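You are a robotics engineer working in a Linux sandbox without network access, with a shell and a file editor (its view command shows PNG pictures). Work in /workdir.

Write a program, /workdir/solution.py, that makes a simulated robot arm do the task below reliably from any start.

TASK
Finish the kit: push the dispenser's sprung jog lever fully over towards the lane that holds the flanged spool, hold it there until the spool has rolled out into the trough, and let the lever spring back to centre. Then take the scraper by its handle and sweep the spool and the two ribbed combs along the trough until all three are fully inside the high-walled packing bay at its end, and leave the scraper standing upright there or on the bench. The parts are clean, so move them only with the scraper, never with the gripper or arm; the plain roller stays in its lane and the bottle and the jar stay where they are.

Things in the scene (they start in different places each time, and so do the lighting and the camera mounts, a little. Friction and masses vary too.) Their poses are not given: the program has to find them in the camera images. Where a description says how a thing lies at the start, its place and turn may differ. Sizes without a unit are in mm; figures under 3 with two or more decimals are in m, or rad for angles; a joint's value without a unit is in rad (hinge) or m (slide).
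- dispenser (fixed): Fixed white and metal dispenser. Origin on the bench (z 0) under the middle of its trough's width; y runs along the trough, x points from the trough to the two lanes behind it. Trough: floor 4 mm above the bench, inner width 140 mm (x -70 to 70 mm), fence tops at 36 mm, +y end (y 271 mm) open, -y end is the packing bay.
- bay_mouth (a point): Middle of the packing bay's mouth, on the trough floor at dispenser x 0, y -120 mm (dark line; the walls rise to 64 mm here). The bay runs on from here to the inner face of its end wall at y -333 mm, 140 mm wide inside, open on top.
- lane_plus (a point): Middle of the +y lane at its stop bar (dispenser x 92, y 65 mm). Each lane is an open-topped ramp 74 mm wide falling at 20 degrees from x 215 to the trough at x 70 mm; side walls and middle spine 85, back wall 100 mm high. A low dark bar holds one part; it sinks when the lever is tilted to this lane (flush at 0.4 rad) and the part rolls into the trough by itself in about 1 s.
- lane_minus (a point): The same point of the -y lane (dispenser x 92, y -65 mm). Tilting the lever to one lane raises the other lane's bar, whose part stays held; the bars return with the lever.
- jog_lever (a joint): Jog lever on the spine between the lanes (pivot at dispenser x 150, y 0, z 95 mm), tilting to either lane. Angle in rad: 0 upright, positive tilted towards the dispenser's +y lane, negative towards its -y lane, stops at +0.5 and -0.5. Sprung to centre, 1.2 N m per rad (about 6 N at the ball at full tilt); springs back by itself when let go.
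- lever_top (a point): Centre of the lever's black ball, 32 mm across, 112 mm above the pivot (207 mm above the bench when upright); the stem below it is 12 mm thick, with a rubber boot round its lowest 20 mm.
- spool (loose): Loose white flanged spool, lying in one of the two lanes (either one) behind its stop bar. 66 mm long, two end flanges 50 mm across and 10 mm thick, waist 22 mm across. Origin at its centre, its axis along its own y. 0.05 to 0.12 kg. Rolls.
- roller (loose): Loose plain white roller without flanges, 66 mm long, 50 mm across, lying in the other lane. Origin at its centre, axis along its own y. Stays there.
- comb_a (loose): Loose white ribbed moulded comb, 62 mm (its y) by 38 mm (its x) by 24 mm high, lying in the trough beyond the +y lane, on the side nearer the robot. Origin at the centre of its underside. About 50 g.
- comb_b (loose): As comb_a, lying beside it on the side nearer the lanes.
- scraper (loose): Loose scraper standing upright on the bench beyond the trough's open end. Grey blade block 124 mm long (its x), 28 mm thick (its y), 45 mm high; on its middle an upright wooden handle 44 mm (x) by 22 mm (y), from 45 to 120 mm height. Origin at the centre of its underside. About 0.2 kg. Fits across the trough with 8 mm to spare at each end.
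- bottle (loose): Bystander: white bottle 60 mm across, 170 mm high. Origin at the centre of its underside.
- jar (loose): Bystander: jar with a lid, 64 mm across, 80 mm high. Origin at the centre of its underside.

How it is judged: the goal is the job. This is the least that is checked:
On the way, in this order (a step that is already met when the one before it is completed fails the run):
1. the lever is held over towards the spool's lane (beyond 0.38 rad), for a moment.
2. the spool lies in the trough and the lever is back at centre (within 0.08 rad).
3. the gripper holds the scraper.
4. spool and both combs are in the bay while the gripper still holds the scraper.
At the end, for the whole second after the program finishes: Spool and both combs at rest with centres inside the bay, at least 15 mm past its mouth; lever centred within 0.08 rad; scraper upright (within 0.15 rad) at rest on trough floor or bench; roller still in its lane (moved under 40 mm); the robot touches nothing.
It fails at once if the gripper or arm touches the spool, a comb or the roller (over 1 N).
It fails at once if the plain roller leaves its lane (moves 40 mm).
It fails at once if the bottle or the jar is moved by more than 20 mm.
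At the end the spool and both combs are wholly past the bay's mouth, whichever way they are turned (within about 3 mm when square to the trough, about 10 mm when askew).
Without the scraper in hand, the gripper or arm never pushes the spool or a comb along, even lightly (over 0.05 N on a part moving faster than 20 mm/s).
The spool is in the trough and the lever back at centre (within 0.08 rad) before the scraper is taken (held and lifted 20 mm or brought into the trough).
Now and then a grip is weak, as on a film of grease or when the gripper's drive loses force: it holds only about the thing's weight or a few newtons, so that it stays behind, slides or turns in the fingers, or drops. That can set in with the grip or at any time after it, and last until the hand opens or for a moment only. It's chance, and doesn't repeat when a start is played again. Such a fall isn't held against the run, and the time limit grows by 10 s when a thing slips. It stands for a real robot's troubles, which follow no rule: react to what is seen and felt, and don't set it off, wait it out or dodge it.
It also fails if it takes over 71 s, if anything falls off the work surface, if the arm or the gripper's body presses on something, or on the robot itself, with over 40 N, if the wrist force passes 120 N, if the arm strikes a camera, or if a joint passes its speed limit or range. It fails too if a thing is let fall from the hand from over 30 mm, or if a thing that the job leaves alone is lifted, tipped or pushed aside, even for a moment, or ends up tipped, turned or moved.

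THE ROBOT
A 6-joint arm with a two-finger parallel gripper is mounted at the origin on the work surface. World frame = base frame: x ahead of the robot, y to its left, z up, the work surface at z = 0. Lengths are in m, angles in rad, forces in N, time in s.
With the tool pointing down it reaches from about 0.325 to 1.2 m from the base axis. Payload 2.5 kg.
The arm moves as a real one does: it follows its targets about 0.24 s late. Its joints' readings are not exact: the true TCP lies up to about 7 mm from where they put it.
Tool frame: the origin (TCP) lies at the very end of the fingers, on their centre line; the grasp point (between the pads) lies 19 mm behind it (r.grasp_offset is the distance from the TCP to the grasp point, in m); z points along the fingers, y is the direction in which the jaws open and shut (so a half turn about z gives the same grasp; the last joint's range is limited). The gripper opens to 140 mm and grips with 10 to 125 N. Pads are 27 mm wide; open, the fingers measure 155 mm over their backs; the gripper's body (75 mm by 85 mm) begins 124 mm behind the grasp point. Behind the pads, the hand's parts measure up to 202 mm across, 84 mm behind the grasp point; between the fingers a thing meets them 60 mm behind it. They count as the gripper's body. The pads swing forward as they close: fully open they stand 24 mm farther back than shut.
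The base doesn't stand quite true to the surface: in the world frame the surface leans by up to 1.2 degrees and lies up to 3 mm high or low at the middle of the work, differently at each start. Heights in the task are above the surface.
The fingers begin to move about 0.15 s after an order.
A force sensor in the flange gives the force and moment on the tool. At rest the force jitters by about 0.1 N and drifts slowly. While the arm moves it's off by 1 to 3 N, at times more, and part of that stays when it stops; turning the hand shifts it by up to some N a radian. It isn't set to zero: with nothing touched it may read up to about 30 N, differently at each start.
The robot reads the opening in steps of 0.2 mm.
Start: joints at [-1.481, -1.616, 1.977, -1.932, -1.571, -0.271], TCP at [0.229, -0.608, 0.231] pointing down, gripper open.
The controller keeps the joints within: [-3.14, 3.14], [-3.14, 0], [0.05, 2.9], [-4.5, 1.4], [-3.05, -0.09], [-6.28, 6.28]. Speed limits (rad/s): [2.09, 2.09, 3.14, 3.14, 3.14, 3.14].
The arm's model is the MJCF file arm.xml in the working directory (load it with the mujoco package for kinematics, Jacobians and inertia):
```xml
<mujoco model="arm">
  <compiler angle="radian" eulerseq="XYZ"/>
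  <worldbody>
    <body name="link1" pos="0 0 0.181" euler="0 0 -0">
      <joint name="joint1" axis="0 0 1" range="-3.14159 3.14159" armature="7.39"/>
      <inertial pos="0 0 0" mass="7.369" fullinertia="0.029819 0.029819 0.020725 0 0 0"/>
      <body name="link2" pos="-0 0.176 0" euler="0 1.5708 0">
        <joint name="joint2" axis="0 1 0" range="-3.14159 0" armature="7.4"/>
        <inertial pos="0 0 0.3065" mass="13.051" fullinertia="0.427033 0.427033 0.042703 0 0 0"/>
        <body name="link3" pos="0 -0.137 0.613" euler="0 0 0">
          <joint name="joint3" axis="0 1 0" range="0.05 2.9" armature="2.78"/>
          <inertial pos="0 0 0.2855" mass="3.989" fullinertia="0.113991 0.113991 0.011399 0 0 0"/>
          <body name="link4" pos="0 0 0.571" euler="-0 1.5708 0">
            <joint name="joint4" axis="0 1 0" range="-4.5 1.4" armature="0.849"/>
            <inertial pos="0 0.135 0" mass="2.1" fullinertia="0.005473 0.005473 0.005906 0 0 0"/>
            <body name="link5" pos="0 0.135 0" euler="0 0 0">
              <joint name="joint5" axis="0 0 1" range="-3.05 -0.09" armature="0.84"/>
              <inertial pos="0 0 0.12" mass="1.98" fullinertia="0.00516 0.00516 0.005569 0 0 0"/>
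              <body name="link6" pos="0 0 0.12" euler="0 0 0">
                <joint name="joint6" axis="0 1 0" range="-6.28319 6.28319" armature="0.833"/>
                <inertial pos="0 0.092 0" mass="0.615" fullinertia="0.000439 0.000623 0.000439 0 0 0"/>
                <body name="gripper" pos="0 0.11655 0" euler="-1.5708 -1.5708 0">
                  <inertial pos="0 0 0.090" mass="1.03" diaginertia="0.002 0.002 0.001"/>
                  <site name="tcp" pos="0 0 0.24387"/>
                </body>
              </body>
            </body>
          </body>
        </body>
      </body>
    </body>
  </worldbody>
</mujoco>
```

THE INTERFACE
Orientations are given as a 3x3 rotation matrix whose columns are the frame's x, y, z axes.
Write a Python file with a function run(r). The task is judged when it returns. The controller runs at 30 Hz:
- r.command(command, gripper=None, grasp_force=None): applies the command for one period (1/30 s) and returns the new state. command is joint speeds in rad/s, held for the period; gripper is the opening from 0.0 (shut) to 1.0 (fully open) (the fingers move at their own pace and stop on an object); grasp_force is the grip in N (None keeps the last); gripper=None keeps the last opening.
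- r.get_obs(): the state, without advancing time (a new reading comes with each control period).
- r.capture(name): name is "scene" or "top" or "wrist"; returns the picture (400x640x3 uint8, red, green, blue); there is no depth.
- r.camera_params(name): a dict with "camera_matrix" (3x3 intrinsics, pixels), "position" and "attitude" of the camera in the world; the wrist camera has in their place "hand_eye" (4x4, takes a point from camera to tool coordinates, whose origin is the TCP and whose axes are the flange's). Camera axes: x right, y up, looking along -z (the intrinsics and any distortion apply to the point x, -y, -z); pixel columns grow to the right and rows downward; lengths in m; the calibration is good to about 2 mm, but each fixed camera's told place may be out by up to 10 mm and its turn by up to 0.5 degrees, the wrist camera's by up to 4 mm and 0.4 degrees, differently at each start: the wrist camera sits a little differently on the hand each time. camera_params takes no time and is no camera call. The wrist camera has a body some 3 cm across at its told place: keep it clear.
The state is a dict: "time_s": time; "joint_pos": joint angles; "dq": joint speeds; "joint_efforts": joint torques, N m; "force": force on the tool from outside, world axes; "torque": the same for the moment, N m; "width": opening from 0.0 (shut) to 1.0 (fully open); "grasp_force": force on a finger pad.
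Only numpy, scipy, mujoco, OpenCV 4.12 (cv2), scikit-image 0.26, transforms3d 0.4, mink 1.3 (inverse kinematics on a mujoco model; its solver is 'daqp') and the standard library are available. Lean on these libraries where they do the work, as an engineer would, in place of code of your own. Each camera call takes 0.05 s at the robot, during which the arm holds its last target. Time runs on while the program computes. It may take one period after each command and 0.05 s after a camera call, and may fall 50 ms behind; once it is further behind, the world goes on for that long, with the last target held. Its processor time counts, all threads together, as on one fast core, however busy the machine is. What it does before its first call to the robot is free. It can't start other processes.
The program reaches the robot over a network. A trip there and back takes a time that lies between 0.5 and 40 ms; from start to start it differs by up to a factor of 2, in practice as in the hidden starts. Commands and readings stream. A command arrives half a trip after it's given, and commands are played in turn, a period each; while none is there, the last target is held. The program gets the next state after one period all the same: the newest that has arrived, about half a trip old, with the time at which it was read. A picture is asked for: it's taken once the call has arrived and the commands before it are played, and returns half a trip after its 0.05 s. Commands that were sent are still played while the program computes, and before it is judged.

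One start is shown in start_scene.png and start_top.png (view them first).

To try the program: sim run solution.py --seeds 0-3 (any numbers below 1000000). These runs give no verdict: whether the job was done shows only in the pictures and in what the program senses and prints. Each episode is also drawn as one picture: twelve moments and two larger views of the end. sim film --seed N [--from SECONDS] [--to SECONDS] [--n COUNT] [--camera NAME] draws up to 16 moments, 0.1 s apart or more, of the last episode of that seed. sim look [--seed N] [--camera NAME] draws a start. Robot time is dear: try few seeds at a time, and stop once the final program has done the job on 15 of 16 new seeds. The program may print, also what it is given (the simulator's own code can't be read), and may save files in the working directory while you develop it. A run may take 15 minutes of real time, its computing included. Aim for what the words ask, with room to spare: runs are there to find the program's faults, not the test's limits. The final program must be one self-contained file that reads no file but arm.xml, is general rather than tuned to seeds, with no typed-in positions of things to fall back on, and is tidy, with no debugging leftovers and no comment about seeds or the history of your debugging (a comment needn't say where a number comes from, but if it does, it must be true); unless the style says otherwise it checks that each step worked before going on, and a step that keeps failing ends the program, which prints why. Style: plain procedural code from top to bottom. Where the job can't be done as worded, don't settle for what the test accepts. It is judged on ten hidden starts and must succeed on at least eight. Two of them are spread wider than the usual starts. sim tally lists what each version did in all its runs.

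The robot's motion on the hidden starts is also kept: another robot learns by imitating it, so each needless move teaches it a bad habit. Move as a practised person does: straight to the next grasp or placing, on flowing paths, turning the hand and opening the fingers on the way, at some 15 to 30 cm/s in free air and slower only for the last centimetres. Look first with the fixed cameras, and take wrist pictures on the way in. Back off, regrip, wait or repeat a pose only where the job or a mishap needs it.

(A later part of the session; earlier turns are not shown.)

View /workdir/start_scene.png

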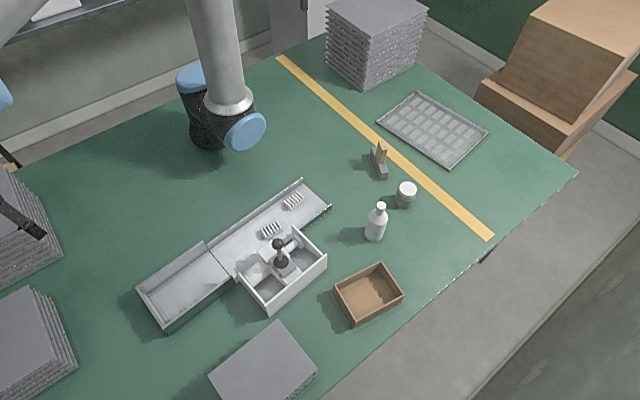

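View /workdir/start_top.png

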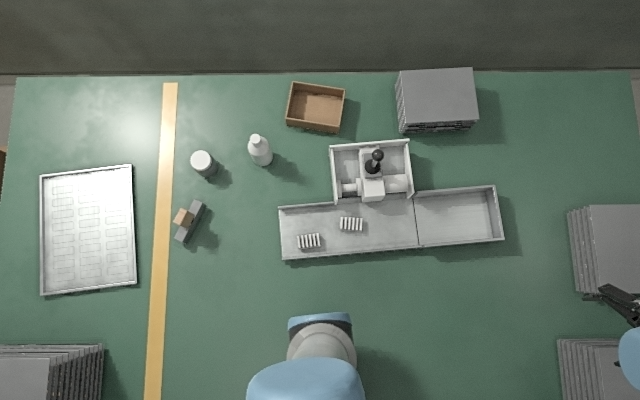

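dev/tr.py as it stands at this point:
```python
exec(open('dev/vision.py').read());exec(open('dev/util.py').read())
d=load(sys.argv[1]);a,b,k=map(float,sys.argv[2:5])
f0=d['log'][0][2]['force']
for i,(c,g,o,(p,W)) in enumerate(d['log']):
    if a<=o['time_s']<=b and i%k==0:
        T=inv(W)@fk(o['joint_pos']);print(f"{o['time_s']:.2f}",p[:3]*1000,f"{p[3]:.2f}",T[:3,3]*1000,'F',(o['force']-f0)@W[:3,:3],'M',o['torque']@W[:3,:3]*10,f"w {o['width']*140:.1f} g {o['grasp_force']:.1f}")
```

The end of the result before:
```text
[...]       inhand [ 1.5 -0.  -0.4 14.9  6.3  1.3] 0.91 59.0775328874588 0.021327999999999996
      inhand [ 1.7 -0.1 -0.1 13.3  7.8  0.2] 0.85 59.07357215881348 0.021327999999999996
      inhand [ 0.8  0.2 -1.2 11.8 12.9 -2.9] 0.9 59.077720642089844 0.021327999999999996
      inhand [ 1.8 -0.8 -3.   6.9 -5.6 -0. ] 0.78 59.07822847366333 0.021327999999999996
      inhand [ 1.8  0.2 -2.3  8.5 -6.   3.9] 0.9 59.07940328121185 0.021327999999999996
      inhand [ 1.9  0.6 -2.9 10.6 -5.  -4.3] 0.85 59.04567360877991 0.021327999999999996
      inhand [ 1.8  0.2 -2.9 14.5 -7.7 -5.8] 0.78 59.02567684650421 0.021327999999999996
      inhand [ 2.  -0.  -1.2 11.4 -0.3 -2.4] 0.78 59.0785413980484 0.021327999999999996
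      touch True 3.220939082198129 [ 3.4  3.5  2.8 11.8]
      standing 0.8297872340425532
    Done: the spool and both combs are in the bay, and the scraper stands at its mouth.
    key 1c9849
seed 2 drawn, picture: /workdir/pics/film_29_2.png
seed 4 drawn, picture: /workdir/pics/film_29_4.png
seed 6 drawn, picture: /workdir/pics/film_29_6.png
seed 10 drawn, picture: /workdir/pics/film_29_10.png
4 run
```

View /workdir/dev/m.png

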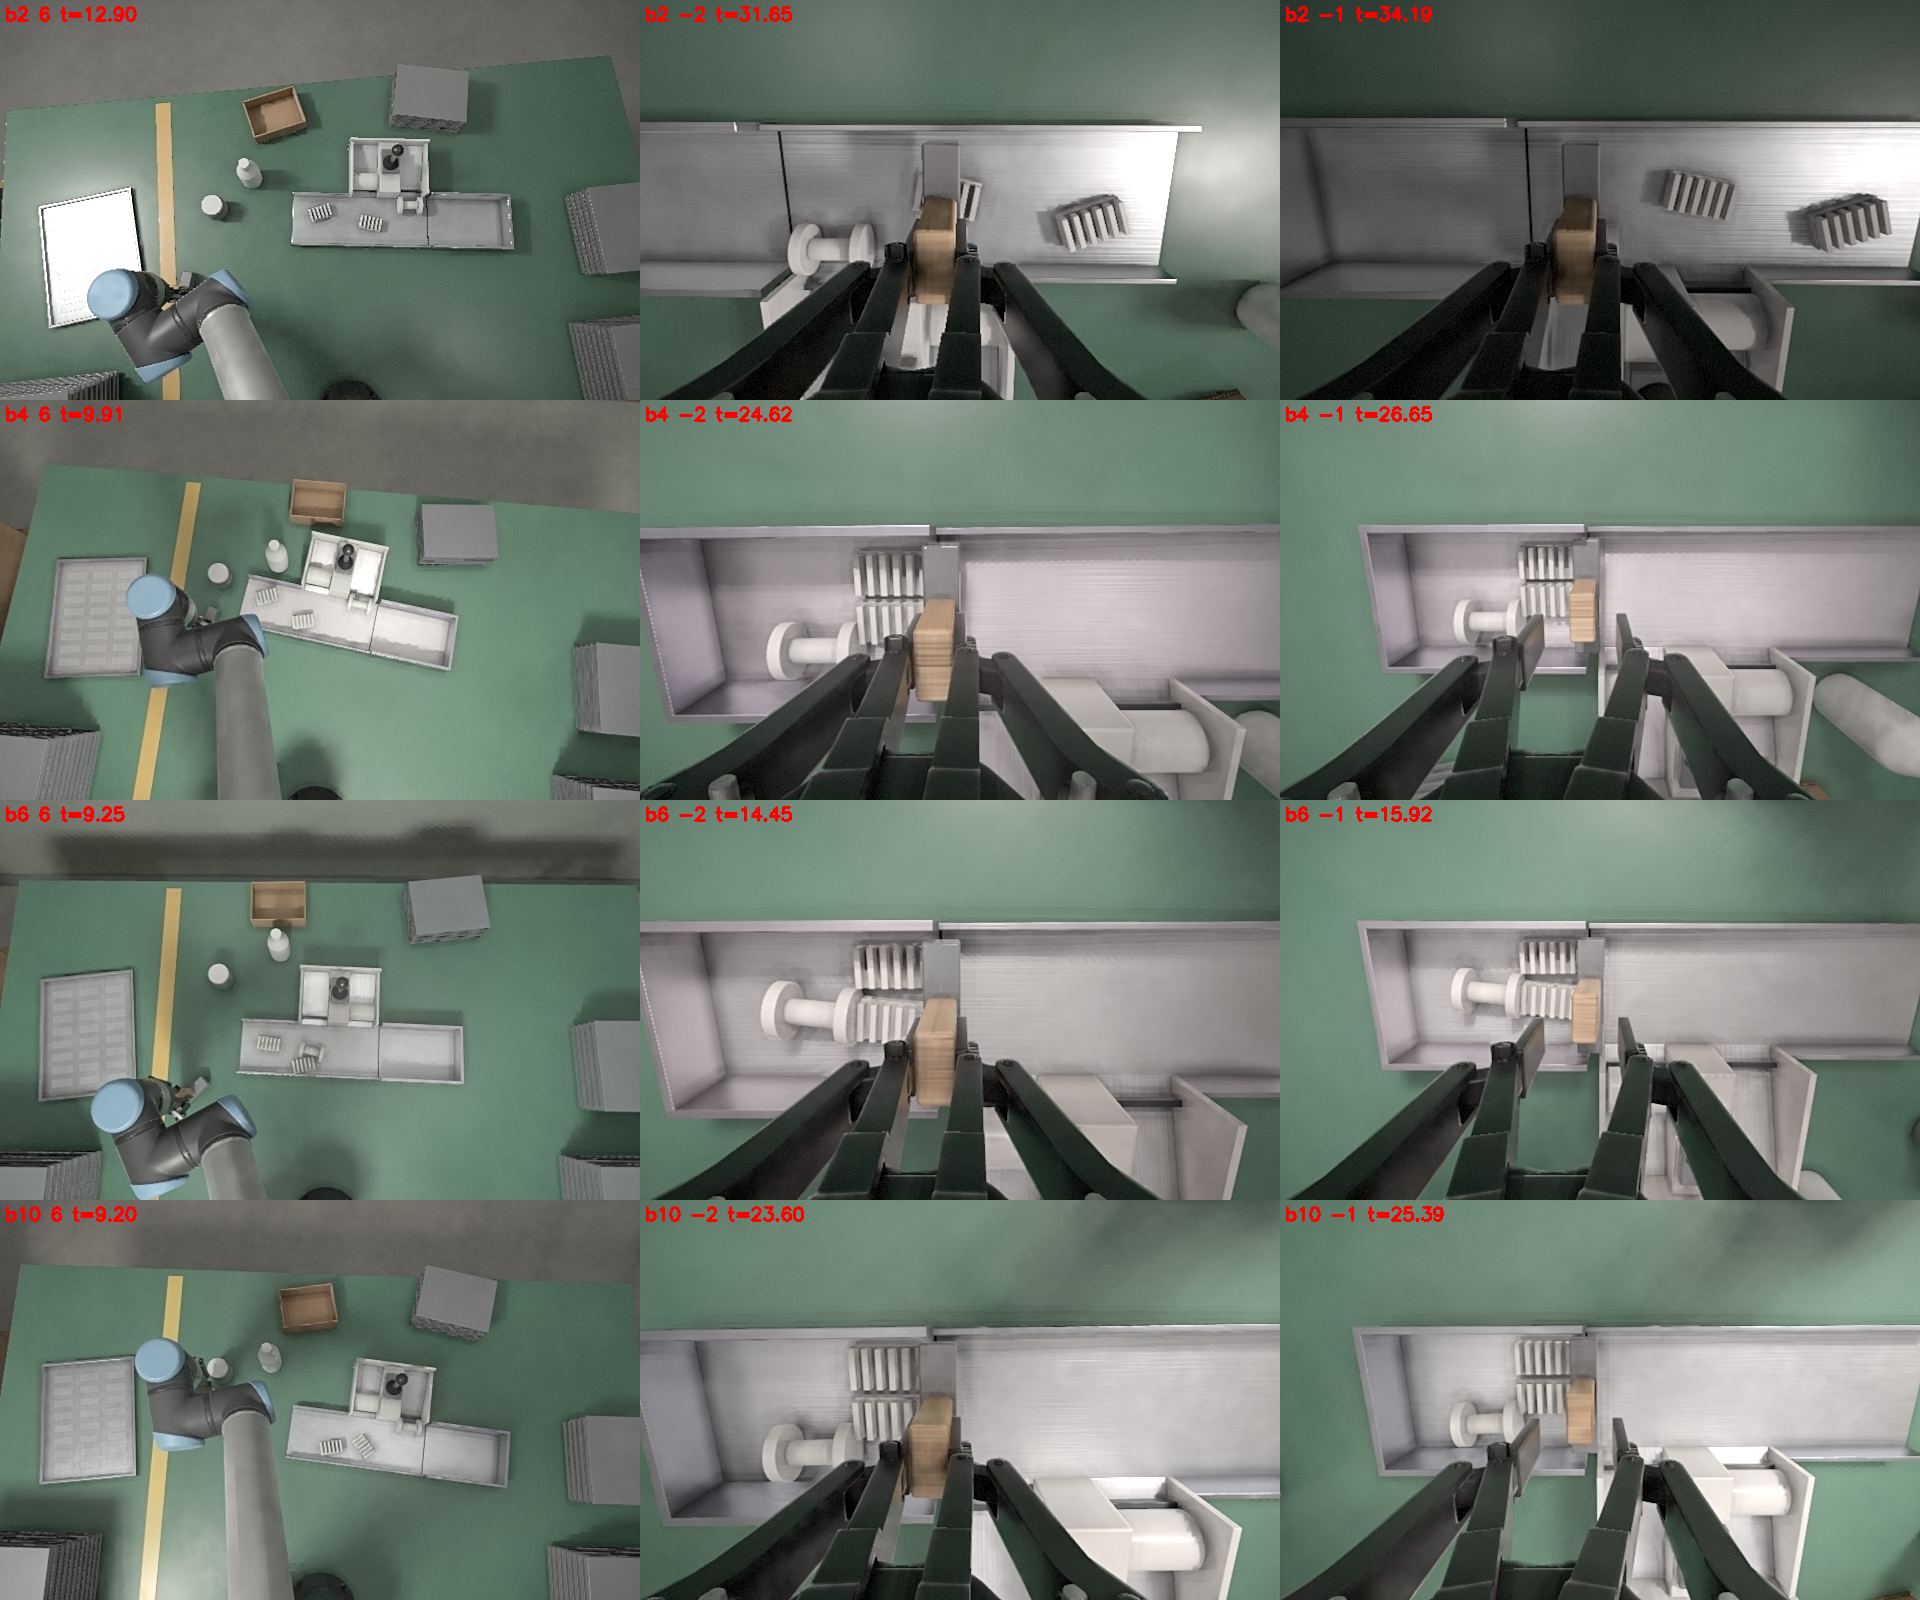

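```bash
cd /workdir; export OMP_NUM_THREADS=1 OPENBLAS_NUM_THREADS=1; python dev/tr.py b2 12.7 13.5 3;echo; python dev/tr.py b2 16.3 19 3
cat > dev/t7.py <<'E'
exec(open('dev/main.py').read());exec(open('dev/util.py').read())
ims=[]
for n,idx in(('b2',(7,9,10,11,12,13)),('b0',(7,10,19)),('b6',(7,8,10))):
  d=load(n);H=d['cams']['wrist']['hand_eye']
  for i in idx:
    v=make_view(d['pics'][i]['img'],d['cams']['wrist'],FLIP@H);mask_hand(v,FLIP,.0213)
    F,a,_=fit_edges([v],SCRAPER,frame((0,0,-.064)),(0.006, 0.006, 0.008, 0.02, 0.03, 0.02),(0,1,2));print(n,i,six(F),a)
    ims.append(draw(v,[(SCRAPER,F)],5)[650:1600,1340:1660])
cv2.imwrite('dev/m.png',mont(ims,6))
E
python dev/t7.py
```

View /workdir/dev/m.png

```text
12.70 [-217.1  565.8   62.7] -3.28 [-217.1  565.8   65.4] F [-2.8 -1.8  0.6] M [-0.4  0.1  0.3] w 52.1 g 0.0
12.80 [-217.1  565.8   62.7] -3.28 [-217.1  565.8   64. ] F [-2.8 -0.5 -0.1] M [-0.6  0.3  0.4] w 44.1 g 0.0
12.90 [-217.1  565.8   62.7] -3.28 [-217.1  565.8   63.3] F [-3.5  2.3  6. ] M [12.9  0.9  0.4] w 21.3 g 58.1
13.07 [-216.7  565.5   67.3] -3.28 [-216.8  566.1   63.4] F [-3.9 -1.6  4.5] M [-1.9  4.3  0.4] w 21.3 g 58.7
13.17 [-212.9  561.7   77.2] -3.28 [-217.1  565.5   64.4] F [-3.1 -0.9 -2.6] M [0.  0.7 0.3] w 21.3 g 58.3
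13.27 [-203.   551.7   86.9] -3.27 [-215.7  564.    68.8] F [-3.6  1.3 -3.1] M [0.6 1.2 0.4] w 21.3 g 58.3
13.37 [-186.7  535.5   94.4] -3.26 [-211.   559.5   75.9] F [-3.5  0.3 -3.2] M [1.2 1.7 0.3] w 21.3 g 58.3
13.47 [-167.2  516.    99. ] -3.25 [-201.5  550.4   83.6] F [-3.5  0.5 -2.1] M [1.  1.7 0.4] w 21.3 g 58.3

16.37 [  0.  -16.9 128. ] -3.14 [  0.7  35.9 118.3] F [-2.2 -0.8 -1.4] M [-0.2 -0.1  0.4] w 21.3 g 58.3
16.47 [  0.1 -36.9 127.9] -3.14 [  0.9  13.9 122.8] F [-2.  -2.8 -2.6] M [-0.8 -0.1  0.4] w 21.3 g 58.3
16.57 [  0.4 -52.4 127.7] -3.14 [  0.9  -7.6 125.3] F [-2.7 -2.1 -2.1] M [-1.3 -0.2  0.6] w 21.3 g 58.3
16.67 [  1.  -60.9 127.4] -3.14 [  0.9 -26.9 126.5] F [-2.7 -1.2 -4.2] M [-2.2 -0.1  0.3] w 21.3 g 58.3
16.77 [  2.3 -62.6 125.7] -3.14 [  1.  -42.1 127. ] F [-3.7 -2.6 -2.1] M [-2.3  0.1  0.4] w 21.3 g 58.3
16.87 [  3.  -62.6 118.7] -3.14 [  1.4 -51.9 126.5] F [-2.9 -2.6 -1.9] M [-2.3 -0.1  0.4] w 21.3 g 58.3
16.97 [  3.  -62.6 112.6] -3.14 [  2.1 -57.4 123.7] F [-1.7 -1.5 -2.6] M [-1.6 -0.1  0.3] w 21.3 g 58.3
17.07 [  3.  -62.6 108.2] -3.14 [  2.5 -60.1 119.2] F [-2.3 -0.2 -2.8] M [-1.1 -0.1  0.3] w 21.3 g 58.3
17.17 [  3.  -62.6 105.9] -3.14 [  2.6 -61.4 114.5] F [-3.9 -1.3 -2.7] M [-1.  -0.2  0.4] w 21.3 g 58.3
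17.27 [  3.  -62.6 104. ] -3.14 [  2.7 -62.  110.5] F [-2.3 -0.8 -2.7] M [-0.8 -0.1  0.4] w 21.3 g 58.3
17.37 [  3.  -62.6 102.3] -3.14 [  2.8 -62.3 107.5] F [-2.8  0.  -2.4] M [-0.7 -0.2  0.4] w 21.3 g 58.3
17.47 [  3.  -62.6 100.7] -3.14 [  2.8 -62.4 105.1] F [-2.6 -1.  -3.9] M [-0.7 -0.1  0.3] w 21.3 g 58.3
17.57 [  3.  -62.6  99.2] -3.14 [  2.8 -62.5 103.1] F [-2.4 -0.8 -2.8] M [-0.7 -0.1  0.3] w 21.3 g 58.3
17.67 [  3.  -62.6  97.8] -3.14 [  2.8 -62.5 101.3] F [-2.8 -1.  -2.7] M [-0.7 -0.   0.4] w 21.3 g 58.3
17.77 [  3.  -62.6  96.4] -3.14 [  2.8 -62.5  99.7] F [-2.9 -0.9 -2.9] M [-0.6 -0.1  0.4] w 21.3 g 58.3
17.87 [  3.  -62.6  94.9] -3.14 [  2.8 -62.5  98.2] F [-2.8 -0.8 -2.2] M [-0.7 -0.1  0.4] w 21.3 g 58.3
17.97 [  3.  -62.6  94. ] -3.14 [  2.8 -62.5  96.7] F [-2.6 -1.  -2.4] M [-0.6 -0.1  0.3] w 21.3 g 58.3
18.07 [  3.  -62.6  94. ] -3.14 [  2.8 -62.5  95.5] F [-2.3 -1.  -1.9] M [-0.5 -0.1  0.3] w 21.3 g 58.3
18.17 [  3.  -62.6  94. ] -3.14 [  2.8 -62.5  94.6] F [-2.1 -0.8 -2. ] M [-0.6 -0.   0.3] w 21.3 g 58.3
18.27 [  2.8 -62.5  94.6] -3.14 [  2.8 -62.5  94.3] F [-2.5 -0.2 -0.5] M [ 0.4 -0.6  0.4] w 21.3 g 58.3
18.43 [  2.8 -62.5  99.3] -3.14 [  2.9 -62.4  94.4] F [-2.7 -0.4 -1.7] M [-0.6 -0.1  0.4] w 21.3 g 58.4
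18.52 [  2.7 -62.2 111. ] -3.14 [  2.7 -62.3  96. ] F [-2.4  0.  -4.2] M [-0.7 -0.1  0.3] w 21.3 g 58.4
18.62 [  2.1 -60.9 122.9] -3.14 [  2.6 -62.1 101.2] F [-2.7 -1.2 -3.4] M [-0.8 -0.1  0.3] w 21.3 g 58.4
18.73 [  1.2 -58.8 127.3] -3.14 [  2.5 -61.7 109.6] F [-1.7 -0.5 -2.7] M [-0.9 -0.1  0.3] w 21.3 g 58.4
18.82 [  0.6 -50.7 127.2] -3.14 [  2.2 -60.6 117.3] F [-2.  -0.6 -2.6] M [-1.5 -0.2  0.4] w 21.3 g 58.4
18.93 [  0.2 -35.8 124.9] -3.14 [  1.6 -56.9 122.2] F [-2.6 -1.4 -2.8] M [-2.1 -0.1  0.4] w 21.3 g 58.3
b2 7 [  0.3  -0.1 -59.8   0.3  -0.7   0.1] 0.9339622641509434
b2 9 [ -1.2  -0.1 -60.    0.1   0.1   0. ] 0.8155339805825242
b2 10 [ -1.3   1.9 -65.4   0.4   0.1  -0. ] 0.8018018018018018
b2 11 [ -1.3   1.8 -66.5   0.4   0.2   0. ] 0.8288288288288288
b2 12 [ -1.1   1.7 -64.3   0.4  -0.4   0.1] 0.8532110091743119
b2 13 [ -0.8   2.1 -69.1   0.5   0.   -0. ] 0.7232142857142857
b0 7 [ -1.1  -0.8 -62.9   0.1   1.1   0.3] 0.8839285714285714
b0 10 [ -0.1  -0.5 -65.2   0.3   0.2   0.1] 0.8350515463917526
b0 19 [  5.3  -0.1 -64.4  -0.1   0.7  -0. ] 0.5846153846153846
b6 7 [  1.4  -0.  -58.4   0.3  -1.1   0.4] 0.8317757009345794
b6 8 [  1.7  -0.  -57.2   0.2  -1.1   0.1] 0.8888888888888888
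b6 10 [  1.4   0.  -59.    0.2  -1.1   0.1] 0.8148148148148148
```

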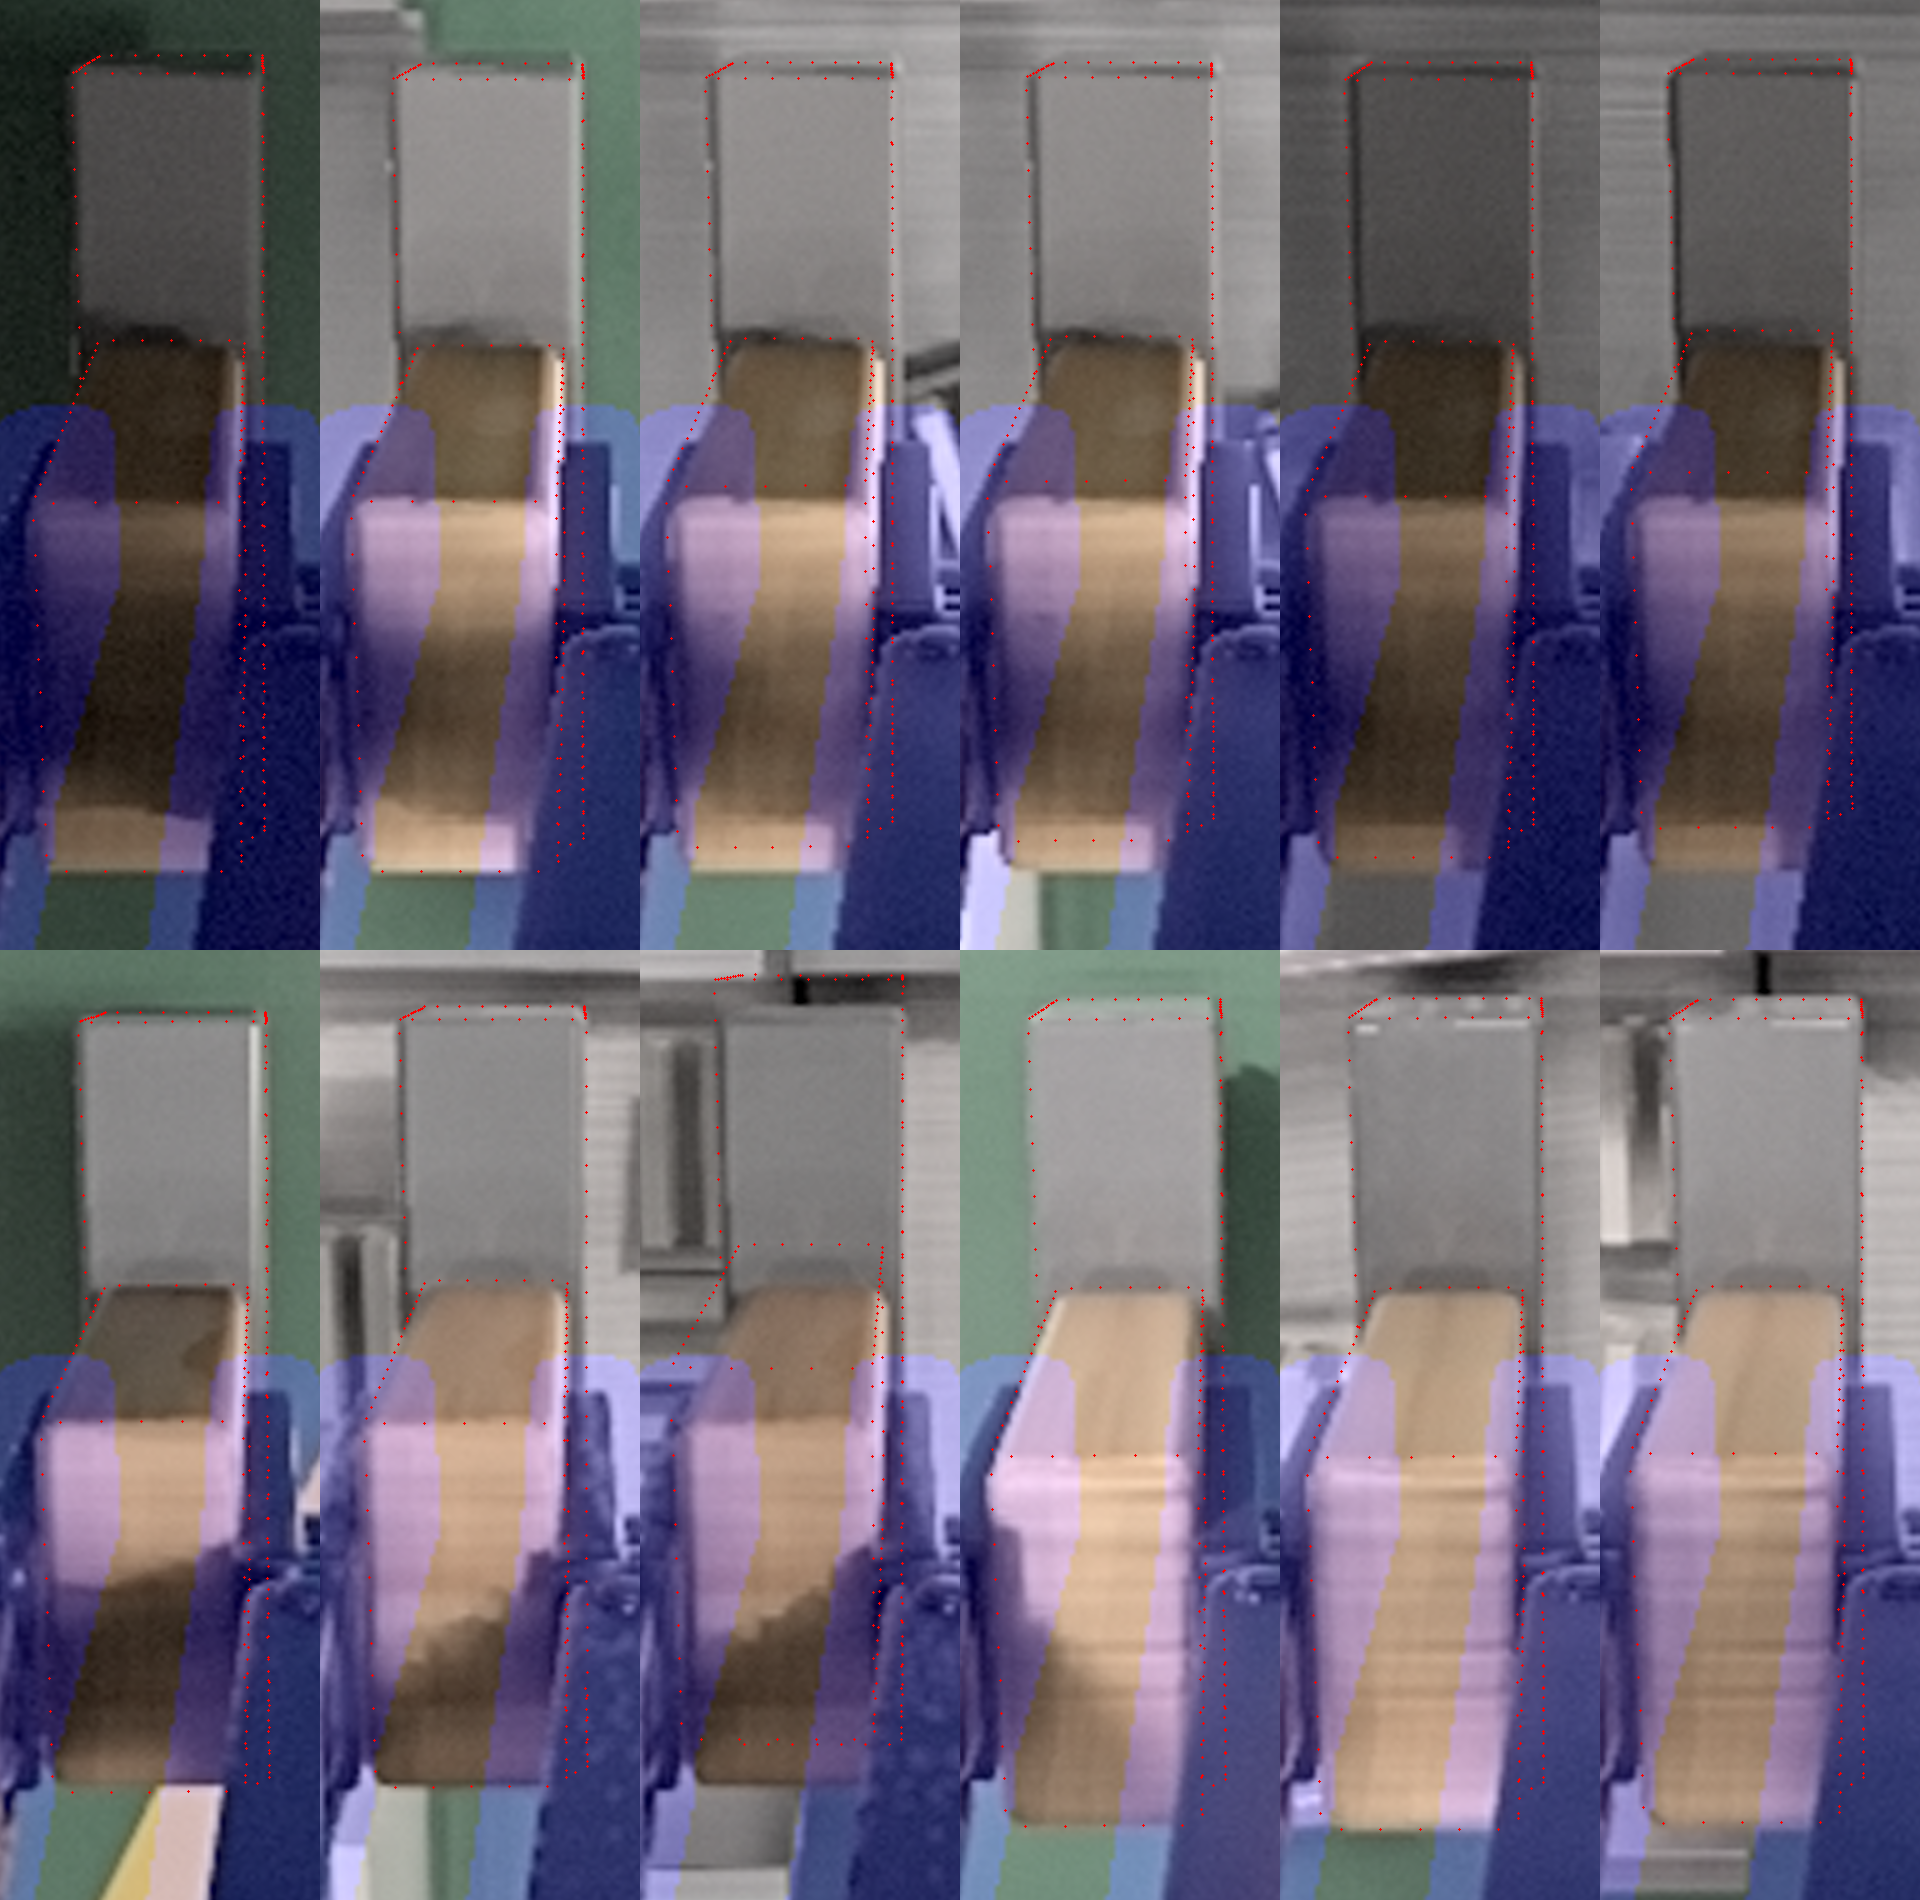

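```bash
cd /workdir; export OMP_NUM_THREADS=1 OPENBLAS_NUM_THREADS=1; python dev/tr.py b6 14.3 15.3 2
cat > dev/t8.py <<'E'
exec(open('dev/main.py').read());exec(open('dev/util.py').read())
def pv(d,i,j=None):
    p=d['pics'][i];D,H=d['pics'][j if j is not None else min(i+1,len(d['pics'])-1)]['est'];a,b=p['before'],p['after']
    T=inv(D)@fk(b['joint_pos']+(a['joint_pos']-b['joint_pos'])*.05/(b['time_s']-a['time_s']));v=make_view(p['img'],d['cams']['wrist'],T@H);mask_hand(v,T,b['width']*.14);return v,T
if __name__=='__main__' and len(sys.argv)==1:
 ims=[]
 for n in('b2','b6','b0'):
  d=load(n);D,H=d['pics'][-1]['est'];print(n,six(D),six(inv(d['cams']['wrist']['hand_eye'])@H))
  for i in range(2,min(14,len(d['pics']))):
    if d['pics'][i]['name']!='wrist':continue
    v,T=pv(d,i,-1)
    F,a,_=max((fit_edges([v],DISPENSER,frame((0,0,z)),(.006,.006,.008,.008,.008,.008),(0,1,2)) for z in(-.008,0,.008)),key=lambda f:f[1])
    print(i,T[:3,3]*1000,(apply(F,T[:3,3])-T[:3,3])*1000,six(F)[3:],round(a,2),'then',six(inv(D)@d['pics'][i]['est'][0]))
    if (n,i) in(('b2',12),('b6',10)):ims.append(draw(v,[(DISPENSER,np.eye(4))],3)[280:])
 cv2.imwrite('dev/m.png',mont(ims,1))
E
python dev/t8.py
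```

View /workdir/dev/m.png

```text
14.35 [   0. -122.   72.] -3.14 [   0.  -112.5   71.9] F [ 1.  -5.8 -1.2] M [2.  0.4 0.5] w 21.3 g 58.6
14.42 [   0. -122.   72.] -3.14 [  -0.  -115.8   71.9] F [-0.2 -5.1 -1.6] M [2.3 0.4 0.6] w 21.3 g 58.6
14.55 [   0.  -122.    71.5] -3.14 [  -0.  -119.5   71.8] F [ 0.6 -5.8 -1.4] M [2.3 0.5 0.4] w 21.3 g 58.6
14.62 [   0.  -122.    70.6] -3.14 [   0.1 -120.4   71.7] F [ 0.2 -5.3 -0.8] M [3.1 0.5 0.6] w 21.3 g 58.6
14.68 [   0.  -122.    69.7] -3.14 [   0.1 -120.9   71.5] F [ 1.2 -5.7 -0.6] M [3.  0.3 0.4] w 21.3 g 58.6
14.75 [   0.  -122.    68.7] -3.14 [   0.2 -121.3   71. ] F [ 0.4 -4.6  3.3] M [6.8 1.6 0.4] w 21.3 g 59.1
14.82 [   0.2 -121.3   71. ] -3.14 [   0.4 -121.6   70.7] F [ 0.  -3.3  9.8] M [11.9  4.5  0. ] w 21.3 g 59.8
14.88 [   0.2 -121.3   71. ] -3.14 [   0.6 -121.8   70.7] F [ 0.1 -3.3  9.5] M [10.8  5.3  0.1] w 21.3 g 59.8
14.95 [   0.2 -121.3   71. ] -3.14 [   0.5 -121.7   70.8] F [ 0.3 -4.4  6.1] M [6.8 2.9 0.5] w 21.3 g 59.4
15.02 [   0.2 -121.3   71. ] -3.14 [   0.5 -121.6   70.8] F [ 1.1 -5.9  0.4] M [-0.4 -0.3  0.7] w 22.1 g 5.4
15.08 [   0.2 -121.3   71. ] -3.14 [   0.3 -121.4   70.8] F [ 1.  -6.2  0.7] M [0.8 0.3 0.6] w 37.4 g 0.1
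15.15 [   0.2 -121.3   73.4] -3.14 [   0.2 -121.4   70.8] F [ 1.2 -5.6  0.4] M [1.6 0.1 0.6] w 51.3 g 0.1
15.22 [   0.2 -121.3   78.8] -3.14 [   0.2 -121.3   71.2] F [ 1.5 -5.8  0.2] M [1.4 0.1 0.5] w 52.1 g 0.1
15.28 [   0.2 -121.3   87.4] -3.14 [   0.1 -121.2   72.6] F [ 1.1 -5.6 -0.9] M [1.3 0.2 0.5] w 52.1 g 0.1
b2 [ 521.6 -166.9    0.7   -0.    -0.6   -7.1] [ 0.7  0.   0.2 -0.   0.2  0.1]
2 [ 125.6 -132.   247.5] [ 0.6  0.2 -0. ] [ 0.  -0.1  0.1] 0.79 then [ 0.4  3.6  2.1 -0.4  0.4 -0.2]
3 [151.4 -33.6 175.9] [ 0.5 -0.4 -0.3] [ 0.1 -0.1  0.3] 0.88 then [ 0.5  1.1  0.5  0.1  0.2 -0.1]
4 [145.3  37.1 203.2] [0.1 0.8 0.3] [0.  0.  0.3] 0.81 then [-0.2  0.4  0.6  0.1  0.2  0. ]
5 [-191.6  527.4  225.5] [-4.1 -0.   4.5] [-0. -0.  0.] 0.93 then [-0.3  0.6  0.5  0.1  0.2  0.1]
7 [-183.1  529.6   93.3] [ 0.  0. -8.] [-0.  0.  0.] 0.0 then [0.1 0.  0.3 0.  0.1 0.3]
8 [-63.  409.2 102.1] [ 1.3 -2.7 -3.9] [ 0. -0. -0.] 0.74 then [0.1 0.  0.3 0.  0.1 0.3]
9 [ -1.6 290.8 101.3] [-0.1 -5.2  0.9] [ 0.  -0.   0.1] 0.79 then [0.4 0.1 0.3 0.  0.1 0.2]
10 [  0.7 160.9 101.2] [ 0.2 -1.9 -0.8] [-0.  0.  0.] 0.76 then [0.6 0.1 0.3 0.  0.1 0.2]
11 [  0.8 135.7 101.2] [ 0.2 -0.5 -0.5] [ 0.1 -0.   0. ] 0.75 then [ 0.6 -0.6  0.2 -0.   0.   0.2]
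12 [  3.8 -63.   94.4] [-0.7 -0.5  0.9] [-0.1 -0.1 -0.2] 0.86 then [ 0.7 -0.6  0.1 -0.   0.   0.2]
13 [  1.9 -53.9 123.5] [-0.6  1.3 -0.7] [ 0.  -0.1 -0.1] 0.79 then [ 0.3 -0.6  0.2 -0.1  0.1  0.1]
b6 [465.6 -28.5   9.6  -0.4  -0.1  -1.9] [ 0.6 -0.1 -0.5  0.   0.1 -0.1]
2 [ 120.9 -135.5  200.8] [ 0.7  0.8 -0.2] [-0.   0.1 -0.1] 0.76 then [-8.1 -2.9 -4.5 -0.3 -0.1  0.1]
3 [148.9  30.2 177.4] [ 1.1  0.6 -0.5] [0.  0.  0.1] 0.79 then [-1.2 -0.2 -1.6 -0.1 -0.2  0.2]
4 [137.5 -33.5 204.3] [ 0.2 -0.8  0.4] [0. 0. 0.] 0.78 then [-0.2 -0.1 -0.8  0.  -0.   0.1]
5 [-123.4  362.4  225.1] [ 1.2 -1.  -7.3] [ 0.  0. -0.] 0.82 then [-0.4 -0.3 -0.3  0.1  0.   0.1]
7 [-94.9 384.9  87.4] [ 0.  0. -8.] [-0.  0.  0.] 0.0 then [ 0.6  0.3 -0.4  0.  -0.1  0.1]
8 [  0.4 214.3  71.7] [ 0.4 -0.2  0.2] [-0.  -0.  -0.1] 0.85 then [ 0.6  0.3 -0.4  0.  -0.1  0.1]
9 [ 0.6 56.7 71.5] [ 0.  -1.   1.7] [ 0.  -0.  -0.1] 0.89 then [ 0.6  0.1 -0.4  0.  -0.1  0.1]
10 [   0.5 -117.3   71.6] [-1.4 -0.5  0.4] [-0.  -0.  -0.2] 0.77 then [ 0.4  0.2 -0.1  0.1 -0.   0.1]
11 [   0.8 -121.8  158.2] [-1.7 -0.5  1.4] [-0.1 -0.  -0.2] 0.78 then [ 0.  0.  0. -0.  0.  0.]
b0 [431.9 -21.    6.9  -0.2  -0.2  -8.4] [-0.4  1.5  0.   0.1 -0.  -0.3]
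2 [ 129.5 -141.2  242. ] [ 1.1 -1.2 -0.2] [0.  0.  0.2] 0.85 then [ 0.4  3.2 -2.8 -0.1  0.3 -0.3]
3 [153.2 -33.1 176.1] [ 1.1 -0.   0.5] [-0.1 -0.   0.2] 0.87 then [ 2.4 -1.2 -0.4 -0.   0.   0.3]
4 [148.1  34.2 201.3] [-0.1  0.7  0.2] [-0.1 -0.  -0. ] 0.81 then [ 2.8 -0.8 -0.1 -0.  -0.   0.3]
5 [-81.7 419.7 224.7] [-1.4  1.5  3.1] [-0.  0. -0.] 0.94 then [ 2.7 -0.3  0.  -0.1 -0.   0.3]
7 [-76.6 430.   96.8] [-1.3  1.4  3. ] [-0.1  0.   0. ] 0.69 then [-0.   0.3  0.2 -0.   0.1  0.2]
8 [ -3.4 307.6 101.3] [-0.5  0.6 -0.4] [-0.   0.   0.1] 0.72 then [-0.4  0.5  0.2  0.   0.1  0.2]
9 [  0.2 178.9 101.3] [-0.1 -0.7 -1.1] [-0.  -0.   0.1] 0.77 then [-0.1  0.5  0.1  0.   0.1  0.2]
10 [  0.2 130.6 101.1] [ 0.2  0.6 -0.2] [ 0.1 -0.   0.1] 0.76 then [-0.   0.4  0.  -0.   0.   0.2]
11 [ -3.1 -73.  108.1] [-0.8 -1.2  2.1] [-0.1 -0.1 -0.1] 0.83 then [ 0.2  0.4 -0.   0.   0.   0.2]
12 [   0.5 -122.7  108.7] [-0.7 -0.9  0. ] [-0.1 -0.1 -0.2] 0.73 then [ 0.1  0.4 -0.   0.   0.   0.1]
13 [   0.5 -218.4  125.9] [-1.2 -1.8 -0.2] [-0.  -0.1 -0.1] 0.87 then [-0.1  0.3 -0.   0.   0.   0.1]
```

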